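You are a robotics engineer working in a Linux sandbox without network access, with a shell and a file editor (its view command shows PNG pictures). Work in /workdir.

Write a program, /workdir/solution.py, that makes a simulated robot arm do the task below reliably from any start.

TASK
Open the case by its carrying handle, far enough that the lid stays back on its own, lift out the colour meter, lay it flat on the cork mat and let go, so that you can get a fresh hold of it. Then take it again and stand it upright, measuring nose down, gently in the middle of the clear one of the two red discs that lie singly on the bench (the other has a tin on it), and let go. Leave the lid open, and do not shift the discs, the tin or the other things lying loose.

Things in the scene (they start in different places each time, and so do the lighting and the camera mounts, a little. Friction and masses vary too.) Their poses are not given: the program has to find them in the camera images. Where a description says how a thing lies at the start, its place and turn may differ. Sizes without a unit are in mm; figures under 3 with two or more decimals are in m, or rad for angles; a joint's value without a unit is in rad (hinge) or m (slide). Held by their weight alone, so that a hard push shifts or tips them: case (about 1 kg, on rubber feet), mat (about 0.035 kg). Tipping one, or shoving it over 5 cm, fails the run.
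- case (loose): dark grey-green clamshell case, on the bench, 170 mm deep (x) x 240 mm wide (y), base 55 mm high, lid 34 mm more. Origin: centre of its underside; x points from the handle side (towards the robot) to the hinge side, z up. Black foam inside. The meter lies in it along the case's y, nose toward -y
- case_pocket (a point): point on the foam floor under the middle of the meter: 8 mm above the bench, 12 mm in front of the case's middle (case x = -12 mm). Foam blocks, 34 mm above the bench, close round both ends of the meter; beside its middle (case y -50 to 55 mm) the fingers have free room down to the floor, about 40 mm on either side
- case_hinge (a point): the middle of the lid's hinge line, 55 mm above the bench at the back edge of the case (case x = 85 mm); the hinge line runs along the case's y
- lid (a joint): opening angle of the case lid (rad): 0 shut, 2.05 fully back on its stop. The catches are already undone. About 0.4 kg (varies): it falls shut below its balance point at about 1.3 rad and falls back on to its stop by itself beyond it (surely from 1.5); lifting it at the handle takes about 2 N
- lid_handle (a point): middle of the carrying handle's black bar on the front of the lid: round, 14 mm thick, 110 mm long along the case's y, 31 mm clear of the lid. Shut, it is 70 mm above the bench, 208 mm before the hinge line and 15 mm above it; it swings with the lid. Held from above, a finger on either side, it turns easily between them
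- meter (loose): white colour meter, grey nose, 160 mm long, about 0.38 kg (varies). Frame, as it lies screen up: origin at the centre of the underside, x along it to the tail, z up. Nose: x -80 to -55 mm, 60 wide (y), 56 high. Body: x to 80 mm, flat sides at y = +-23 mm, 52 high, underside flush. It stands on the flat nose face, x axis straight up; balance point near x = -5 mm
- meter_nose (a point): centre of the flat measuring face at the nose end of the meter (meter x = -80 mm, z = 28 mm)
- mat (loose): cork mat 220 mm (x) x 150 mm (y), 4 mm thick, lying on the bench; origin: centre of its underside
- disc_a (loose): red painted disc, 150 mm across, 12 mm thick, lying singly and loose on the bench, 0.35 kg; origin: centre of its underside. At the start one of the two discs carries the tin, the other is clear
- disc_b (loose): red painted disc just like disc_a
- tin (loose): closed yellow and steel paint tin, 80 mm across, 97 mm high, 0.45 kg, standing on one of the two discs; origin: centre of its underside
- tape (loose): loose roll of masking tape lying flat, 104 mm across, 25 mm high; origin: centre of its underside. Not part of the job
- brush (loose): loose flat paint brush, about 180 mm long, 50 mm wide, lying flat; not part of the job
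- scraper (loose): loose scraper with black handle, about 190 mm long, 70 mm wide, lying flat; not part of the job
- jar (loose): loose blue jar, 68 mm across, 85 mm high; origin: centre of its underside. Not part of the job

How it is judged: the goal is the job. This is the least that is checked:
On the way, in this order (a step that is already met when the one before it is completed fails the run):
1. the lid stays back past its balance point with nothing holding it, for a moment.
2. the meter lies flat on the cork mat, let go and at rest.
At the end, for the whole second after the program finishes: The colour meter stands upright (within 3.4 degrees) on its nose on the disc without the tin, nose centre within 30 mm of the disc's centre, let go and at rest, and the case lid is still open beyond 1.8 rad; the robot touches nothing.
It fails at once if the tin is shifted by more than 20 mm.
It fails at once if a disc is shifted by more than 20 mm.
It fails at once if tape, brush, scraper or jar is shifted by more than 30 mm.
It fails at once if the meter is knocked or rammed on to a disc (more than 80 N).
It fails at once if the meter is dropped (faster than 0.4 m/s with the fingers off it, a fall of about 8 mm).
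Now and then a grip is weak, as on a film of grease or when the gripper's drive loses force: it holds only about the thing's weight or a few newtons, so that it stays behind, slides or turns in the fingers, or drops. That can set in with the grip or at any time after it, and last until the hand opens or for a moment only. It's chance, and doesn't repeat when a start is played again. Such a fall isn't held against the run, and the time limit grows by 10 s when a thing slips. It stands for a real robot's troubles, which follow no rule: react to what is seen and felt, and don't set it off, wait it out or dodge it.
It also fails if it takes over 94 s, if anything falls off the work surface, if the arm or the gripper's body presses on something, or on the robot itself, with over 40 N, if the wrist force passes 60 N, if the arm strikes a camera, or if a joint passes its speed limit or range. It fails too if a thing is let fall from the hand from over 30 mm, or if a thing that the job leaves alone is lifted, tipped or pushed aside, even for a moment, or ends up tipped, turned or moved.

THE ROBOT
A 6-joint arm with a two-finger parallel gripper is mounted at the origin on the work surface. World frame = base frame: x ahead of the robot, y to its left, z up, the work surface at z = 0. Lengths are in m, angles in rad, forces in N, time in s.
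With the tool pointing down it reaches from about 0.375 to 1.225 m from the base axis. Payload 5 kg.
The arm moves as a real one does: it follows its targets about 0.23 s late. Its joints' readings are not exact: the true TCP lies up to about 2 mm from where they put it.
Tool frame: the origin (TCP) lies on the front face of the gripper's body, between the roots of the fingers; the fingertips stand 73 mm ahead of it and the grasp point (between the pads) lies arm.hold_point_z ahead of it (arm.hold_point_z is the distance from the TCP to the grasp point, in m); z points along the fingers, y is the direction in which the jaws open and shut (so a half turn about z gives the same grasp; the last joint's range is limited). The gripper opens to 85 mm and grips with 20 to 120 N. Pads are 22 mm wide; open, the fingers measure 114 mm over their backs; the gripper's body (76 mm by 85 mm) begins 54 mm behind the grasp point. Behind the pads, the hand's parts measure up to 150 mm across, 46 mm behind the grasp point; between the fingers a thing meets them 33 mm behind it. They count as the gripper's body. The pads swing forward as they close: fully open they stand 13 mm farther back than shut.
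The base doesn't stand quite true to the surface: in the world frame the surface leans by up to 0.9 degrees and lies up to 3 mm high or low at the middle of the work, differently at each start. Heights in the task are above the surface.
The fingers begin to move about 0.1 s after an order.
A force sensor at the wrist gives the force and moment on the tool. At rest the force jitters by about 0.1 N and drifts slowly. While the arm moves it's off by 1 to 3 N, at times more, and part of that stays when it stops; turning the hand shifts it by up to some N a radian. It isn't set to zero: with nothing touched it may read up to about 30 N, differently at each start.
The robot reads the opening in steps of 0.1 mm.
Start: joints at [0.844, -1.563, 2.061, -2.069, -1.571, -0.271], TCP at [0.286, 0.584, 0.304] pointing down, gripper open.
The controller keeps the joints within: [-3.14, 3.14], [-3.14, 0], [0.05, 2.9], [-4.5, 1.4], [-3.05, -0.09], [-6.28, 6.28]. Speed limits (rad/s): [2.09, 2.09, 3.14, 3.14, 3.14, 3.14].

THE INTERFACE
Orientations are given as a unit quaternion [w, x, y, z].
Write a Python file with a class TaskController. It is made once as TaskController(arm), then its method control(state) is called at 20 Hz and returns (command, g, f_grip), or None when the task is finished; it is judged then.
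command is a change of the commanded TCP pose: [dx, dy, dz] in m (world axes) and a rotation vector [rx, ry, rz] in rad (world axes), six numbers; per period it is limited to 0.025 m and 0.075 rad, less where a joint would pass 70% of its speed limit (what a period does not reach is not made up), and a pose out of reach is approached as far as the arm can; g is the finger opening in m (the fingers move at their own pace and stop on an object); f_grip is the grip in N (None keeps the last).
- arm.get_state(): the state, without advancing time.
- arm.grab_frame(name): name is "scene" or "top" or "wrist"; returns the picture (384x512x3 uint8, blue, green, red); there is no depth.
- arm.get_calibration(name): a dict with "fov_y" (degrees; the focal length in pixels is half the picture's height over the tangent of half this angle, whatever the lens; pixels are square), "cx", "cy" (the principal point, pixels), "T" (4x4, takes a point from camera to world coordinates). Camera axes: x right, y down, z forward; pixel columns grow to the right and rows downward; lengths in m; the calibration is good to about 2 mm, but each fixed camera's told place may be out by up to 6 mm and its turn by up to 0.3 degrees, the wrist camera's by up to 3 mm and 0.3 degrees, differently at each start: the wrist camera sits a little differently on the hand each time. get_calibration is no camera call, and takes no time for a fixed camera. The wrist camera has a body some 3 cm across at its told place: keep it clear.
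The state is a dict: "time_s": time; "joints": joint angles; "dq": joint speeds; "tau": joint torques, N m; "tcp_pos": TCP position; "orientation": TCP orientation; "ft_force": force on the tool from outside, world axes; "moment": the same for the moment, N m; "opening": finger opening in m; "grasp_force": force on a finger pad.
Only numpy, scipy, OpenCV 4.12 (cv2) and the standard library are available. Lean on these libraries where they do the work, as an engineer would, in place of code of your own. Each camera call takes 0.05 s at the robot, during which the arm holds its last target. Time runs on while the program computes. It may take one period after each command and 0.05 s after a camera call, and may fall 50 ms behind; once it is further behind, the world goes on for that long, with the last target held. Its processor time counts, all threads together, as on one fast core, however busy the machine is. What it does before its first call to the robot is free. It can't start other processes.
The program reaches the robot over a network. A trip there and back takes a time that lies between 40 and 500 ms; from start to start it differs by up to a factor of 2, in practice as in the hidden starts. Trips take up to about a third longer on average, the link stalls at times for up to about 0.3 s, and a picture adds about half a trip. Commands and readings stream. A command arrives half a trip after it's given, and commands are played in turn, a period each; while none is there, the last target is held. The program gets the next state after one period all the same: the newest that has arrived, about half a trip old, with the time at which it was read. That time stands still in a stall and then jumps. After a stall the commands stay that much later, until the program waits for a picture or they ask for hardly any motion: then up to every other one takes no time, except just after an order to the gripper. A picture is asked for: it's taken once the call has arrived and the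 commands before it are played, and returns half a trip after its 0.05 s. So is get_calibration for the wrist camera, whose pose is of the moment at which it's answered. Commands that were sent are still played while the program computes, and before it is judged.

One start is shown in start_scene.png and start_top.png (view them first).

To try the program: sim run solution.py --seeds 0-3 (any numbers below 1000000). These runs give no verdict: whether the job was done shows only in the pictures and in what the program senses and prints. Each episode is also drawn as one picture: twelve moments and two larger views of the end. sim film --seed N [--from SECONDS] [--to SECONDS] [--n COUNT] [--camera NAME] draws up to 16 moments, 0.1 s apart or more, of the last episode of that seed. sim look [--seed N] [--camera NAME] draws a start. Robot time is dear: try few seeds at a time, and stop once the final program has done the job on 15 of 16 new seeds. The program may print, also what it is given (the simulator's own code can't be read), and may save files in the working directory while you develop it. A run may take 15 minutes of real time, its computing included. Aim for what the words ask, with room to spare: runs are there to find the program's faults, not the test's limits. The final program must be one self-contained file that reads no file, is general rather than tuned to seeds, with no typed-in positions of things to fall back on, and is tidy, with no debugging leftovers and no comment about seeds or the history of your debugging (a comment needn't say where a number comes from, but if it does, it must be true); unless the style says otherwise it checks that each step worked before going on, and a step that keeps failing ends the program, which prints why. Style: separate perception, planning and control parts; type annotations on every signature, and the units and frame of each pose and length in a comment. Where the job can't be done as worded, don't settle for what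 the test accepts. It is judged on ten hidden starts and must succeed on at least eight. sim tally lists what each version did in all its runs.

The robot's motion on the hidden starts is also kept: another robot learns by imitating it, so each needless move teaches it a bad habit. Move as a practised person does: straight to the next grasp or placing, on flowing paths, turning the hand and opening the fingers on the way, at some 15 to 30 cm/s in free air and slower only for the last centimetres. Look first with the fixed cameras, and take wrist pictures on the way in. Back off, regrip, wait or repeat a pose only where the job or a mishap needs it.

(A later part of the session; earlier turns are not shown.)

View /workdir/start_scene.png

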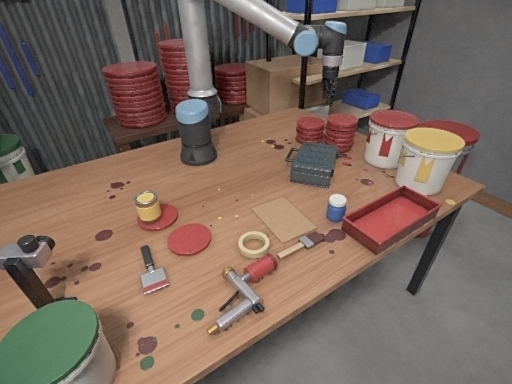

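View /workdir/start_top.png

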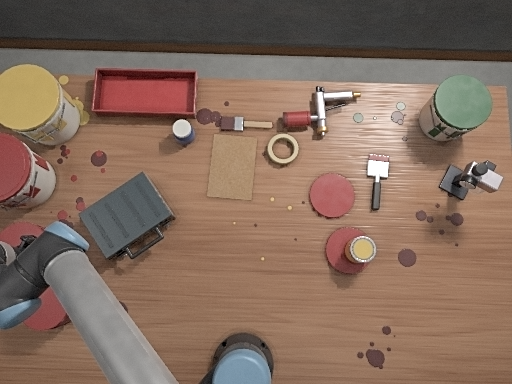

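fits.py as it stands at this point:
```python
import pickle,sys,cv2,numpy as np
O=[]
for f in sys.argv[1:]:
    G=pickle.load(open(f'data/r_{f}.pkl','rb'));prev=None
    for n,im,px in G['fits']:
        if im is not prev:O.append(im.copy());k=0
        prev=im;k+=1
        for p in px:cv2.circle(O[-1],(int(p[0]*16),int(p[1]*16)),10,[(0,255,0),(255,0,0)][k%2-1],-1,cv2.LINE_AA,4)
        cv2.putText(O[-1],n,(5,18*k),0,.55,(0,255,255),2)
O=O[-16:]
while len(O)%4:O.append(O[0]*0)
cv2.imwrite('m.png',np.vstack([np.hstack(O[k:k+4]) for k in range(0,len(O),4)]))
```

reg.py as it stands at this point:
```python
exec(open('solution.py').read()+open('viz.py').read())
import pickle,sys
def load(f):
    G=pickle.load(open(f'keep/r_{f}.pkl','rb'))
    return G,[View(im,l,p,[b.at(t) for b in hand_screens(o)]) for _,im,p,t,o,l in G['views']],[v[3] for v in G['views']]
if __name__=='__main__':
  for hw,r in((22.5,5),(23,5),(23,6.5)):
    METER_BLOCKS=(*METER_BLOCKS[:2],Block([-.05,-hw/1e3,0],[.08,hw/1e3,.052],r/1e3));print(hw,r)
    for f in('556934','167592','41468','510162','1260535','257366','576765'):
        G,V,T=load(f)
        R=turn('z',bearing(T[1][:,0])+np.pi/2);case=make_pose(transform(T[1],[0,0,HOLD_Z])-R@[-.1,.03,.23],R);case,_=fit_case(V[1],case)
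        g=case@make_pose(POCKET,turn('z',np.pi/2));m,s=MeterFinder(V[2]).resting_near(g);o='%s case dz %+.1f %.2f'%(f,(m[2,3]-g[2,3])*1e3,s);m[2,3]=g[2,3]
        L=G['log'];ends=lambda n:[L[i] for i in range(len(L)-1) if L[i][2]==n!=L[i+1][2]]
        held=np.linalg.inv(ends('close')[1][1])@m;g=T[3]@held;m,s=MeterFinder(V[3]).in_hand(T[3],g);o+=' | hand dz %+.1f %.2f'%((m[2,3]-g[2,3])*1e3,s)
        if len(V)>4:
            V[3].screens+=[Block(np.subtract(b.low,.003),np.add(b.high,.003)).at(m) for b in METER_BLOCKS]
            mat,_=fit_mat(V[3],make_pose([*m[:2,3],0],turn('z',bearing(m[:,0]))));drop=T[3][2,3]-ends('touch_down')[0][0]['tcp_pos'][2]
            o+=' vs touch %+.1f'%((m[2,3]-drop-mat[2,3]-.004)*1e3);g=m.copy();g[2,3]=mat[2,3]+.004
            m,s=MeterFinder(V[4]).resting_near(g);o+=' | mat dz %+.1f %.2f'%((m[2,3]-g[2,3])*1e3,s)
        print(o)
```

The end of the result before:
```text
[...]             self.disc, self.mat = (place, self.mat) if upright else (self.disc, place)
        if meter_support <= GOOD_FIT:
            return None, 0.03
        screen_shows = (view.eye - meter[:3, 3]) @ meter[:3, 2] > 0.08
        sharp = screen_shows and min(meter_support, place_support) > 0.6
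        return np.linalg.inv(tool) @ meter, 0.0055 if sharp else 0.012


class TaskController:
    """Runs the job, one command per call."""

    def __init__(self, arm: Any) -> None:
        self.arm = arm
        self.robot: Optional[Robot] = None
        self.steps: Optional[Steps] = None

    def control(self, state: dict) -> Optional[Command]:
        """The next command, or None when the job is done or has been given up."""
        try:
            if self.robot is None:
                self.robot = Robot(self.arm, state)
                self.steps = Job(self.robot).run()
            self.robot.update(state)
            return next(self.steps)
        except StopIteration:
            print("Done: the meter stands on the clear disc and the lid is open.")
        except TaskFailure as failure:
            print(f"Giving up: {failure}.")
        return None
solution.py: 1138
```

```bash
cd /workdir; cp data/r_568278.pkl keep/r_inj9b.pkl; python3 fits.py 568278
```

View /workdir/m.png

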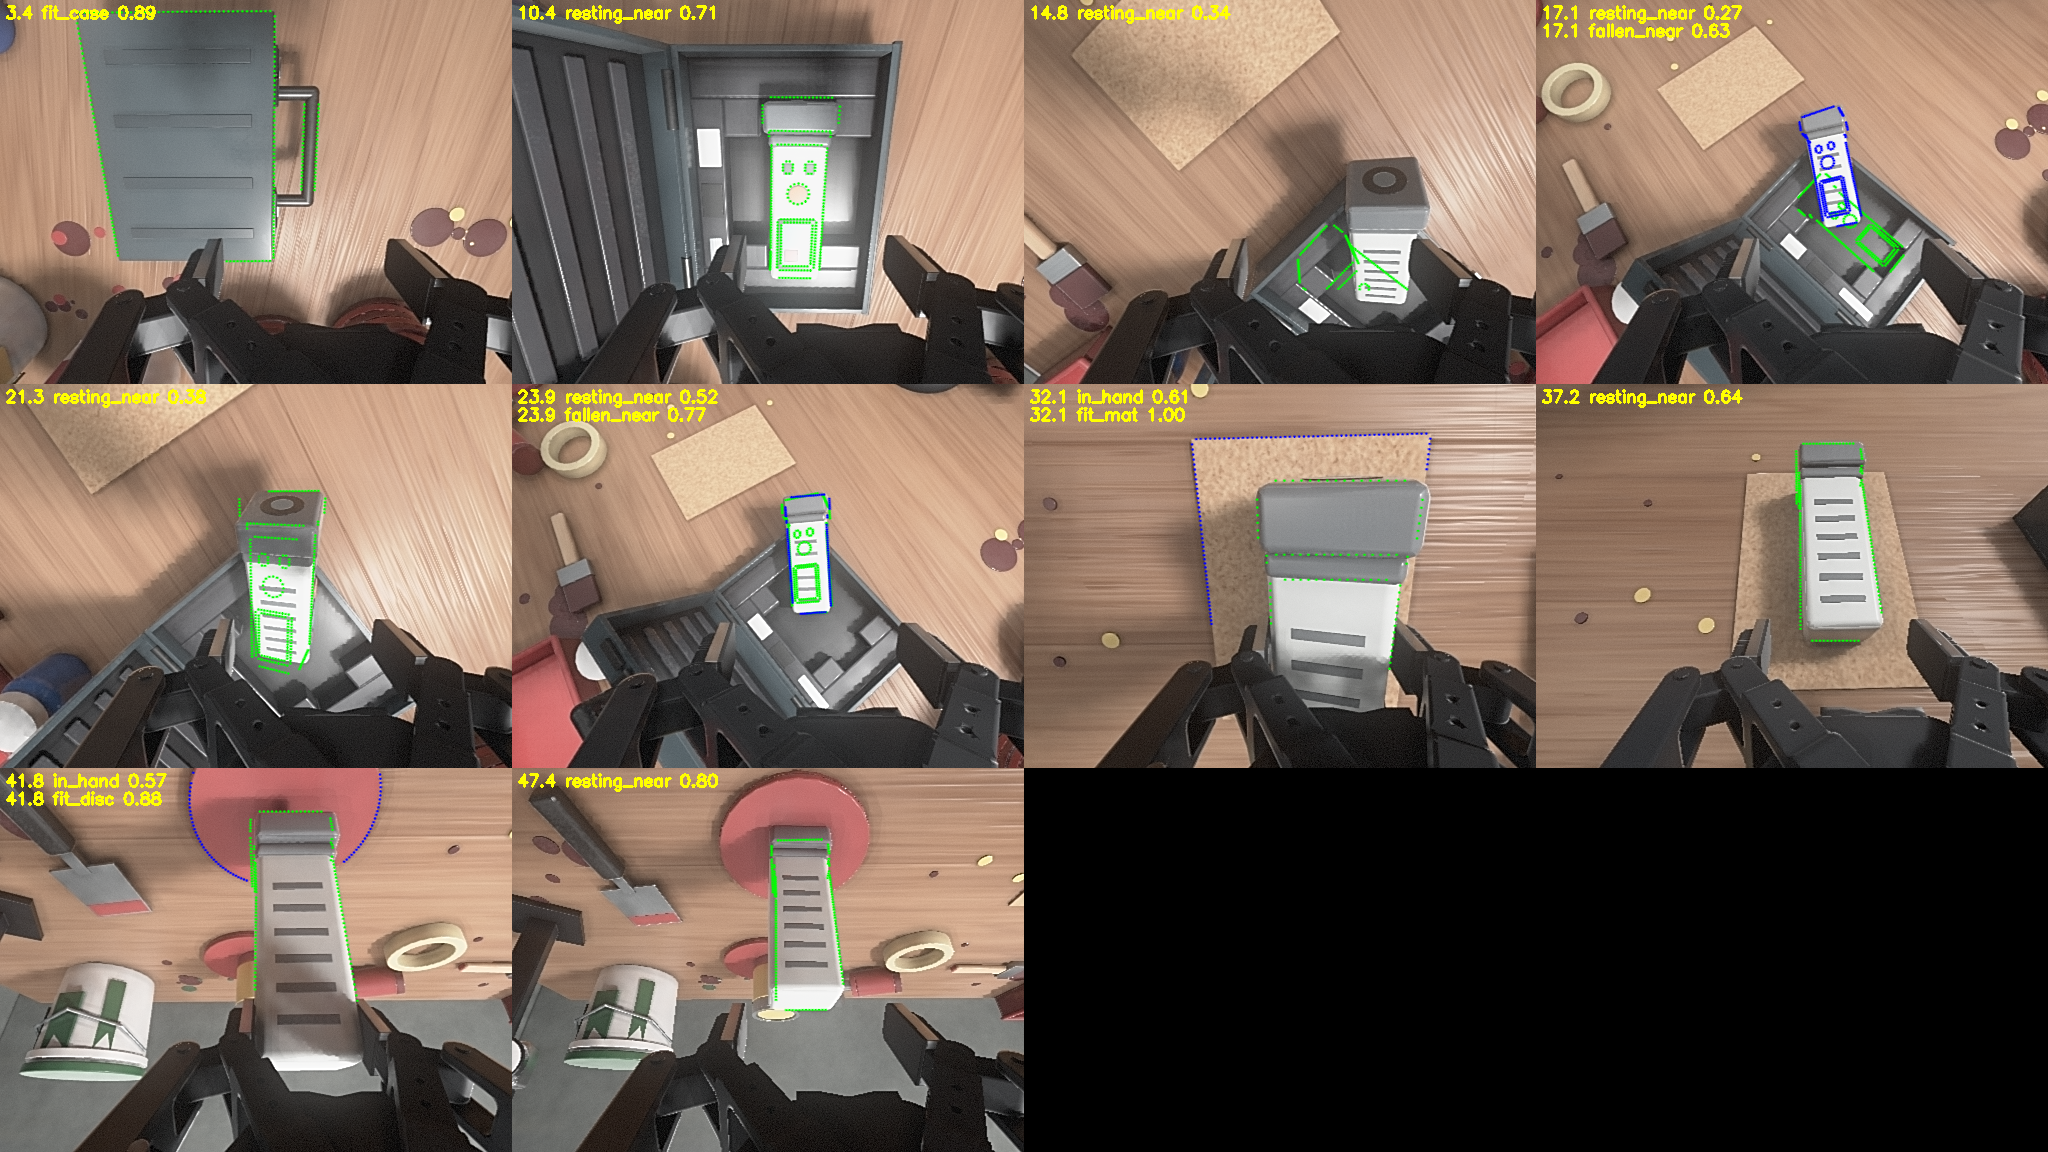

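```bash
cd /workdir; cat > t10.py <<'E'
exec(open('reg.py').read().split("if __name__")[0])
O=[]
for f,t in(('inj8',24.9),('inj8',26.8),('inj9b',37.2)):
    G,V,T=load(f)
    for v,w in zip(V,G['views']):
        if round(w[0],1)==t:
            m,s=MeterFinder(v).fallen_near(w[3][:2,3]);print(show(m),s)
            g=np.meshgrid(np.arange(-90,90,.125),np.arange(0,56,.125));g=np.dstack([g[0],np.full(g[0].shape,23*np.sign(m[2,1])),g[1]])/1e3
            o=cv2.remap(v.image,v.project(transform(m,g)).astype('f'),None,cv2.INTER_CUBIC)
            for x in range(-90,90,10):cv2.line(o,((x+90)*8,0),((x+90)*8,25),(0,255,0));cv2.putText(o,f'{x}',((x+90)*8+2,14),0,.4,(0,255,0))
            O.append(o)
cv2.imwrite('m.png',np.vstack(O))
E
python3 t10.py
```

View /workdir/m.png

```text
[ 507.3 -160.8   25.1   79.4    2.6  -10.6] 0.7275541795665634
[ 506.  -160.7   21.1   77.6    2.5  -10.9] 0.8037974683544303
[447.9   1.3  17.7 -86.2   6.5   1.5] 0.8802395209580839
```

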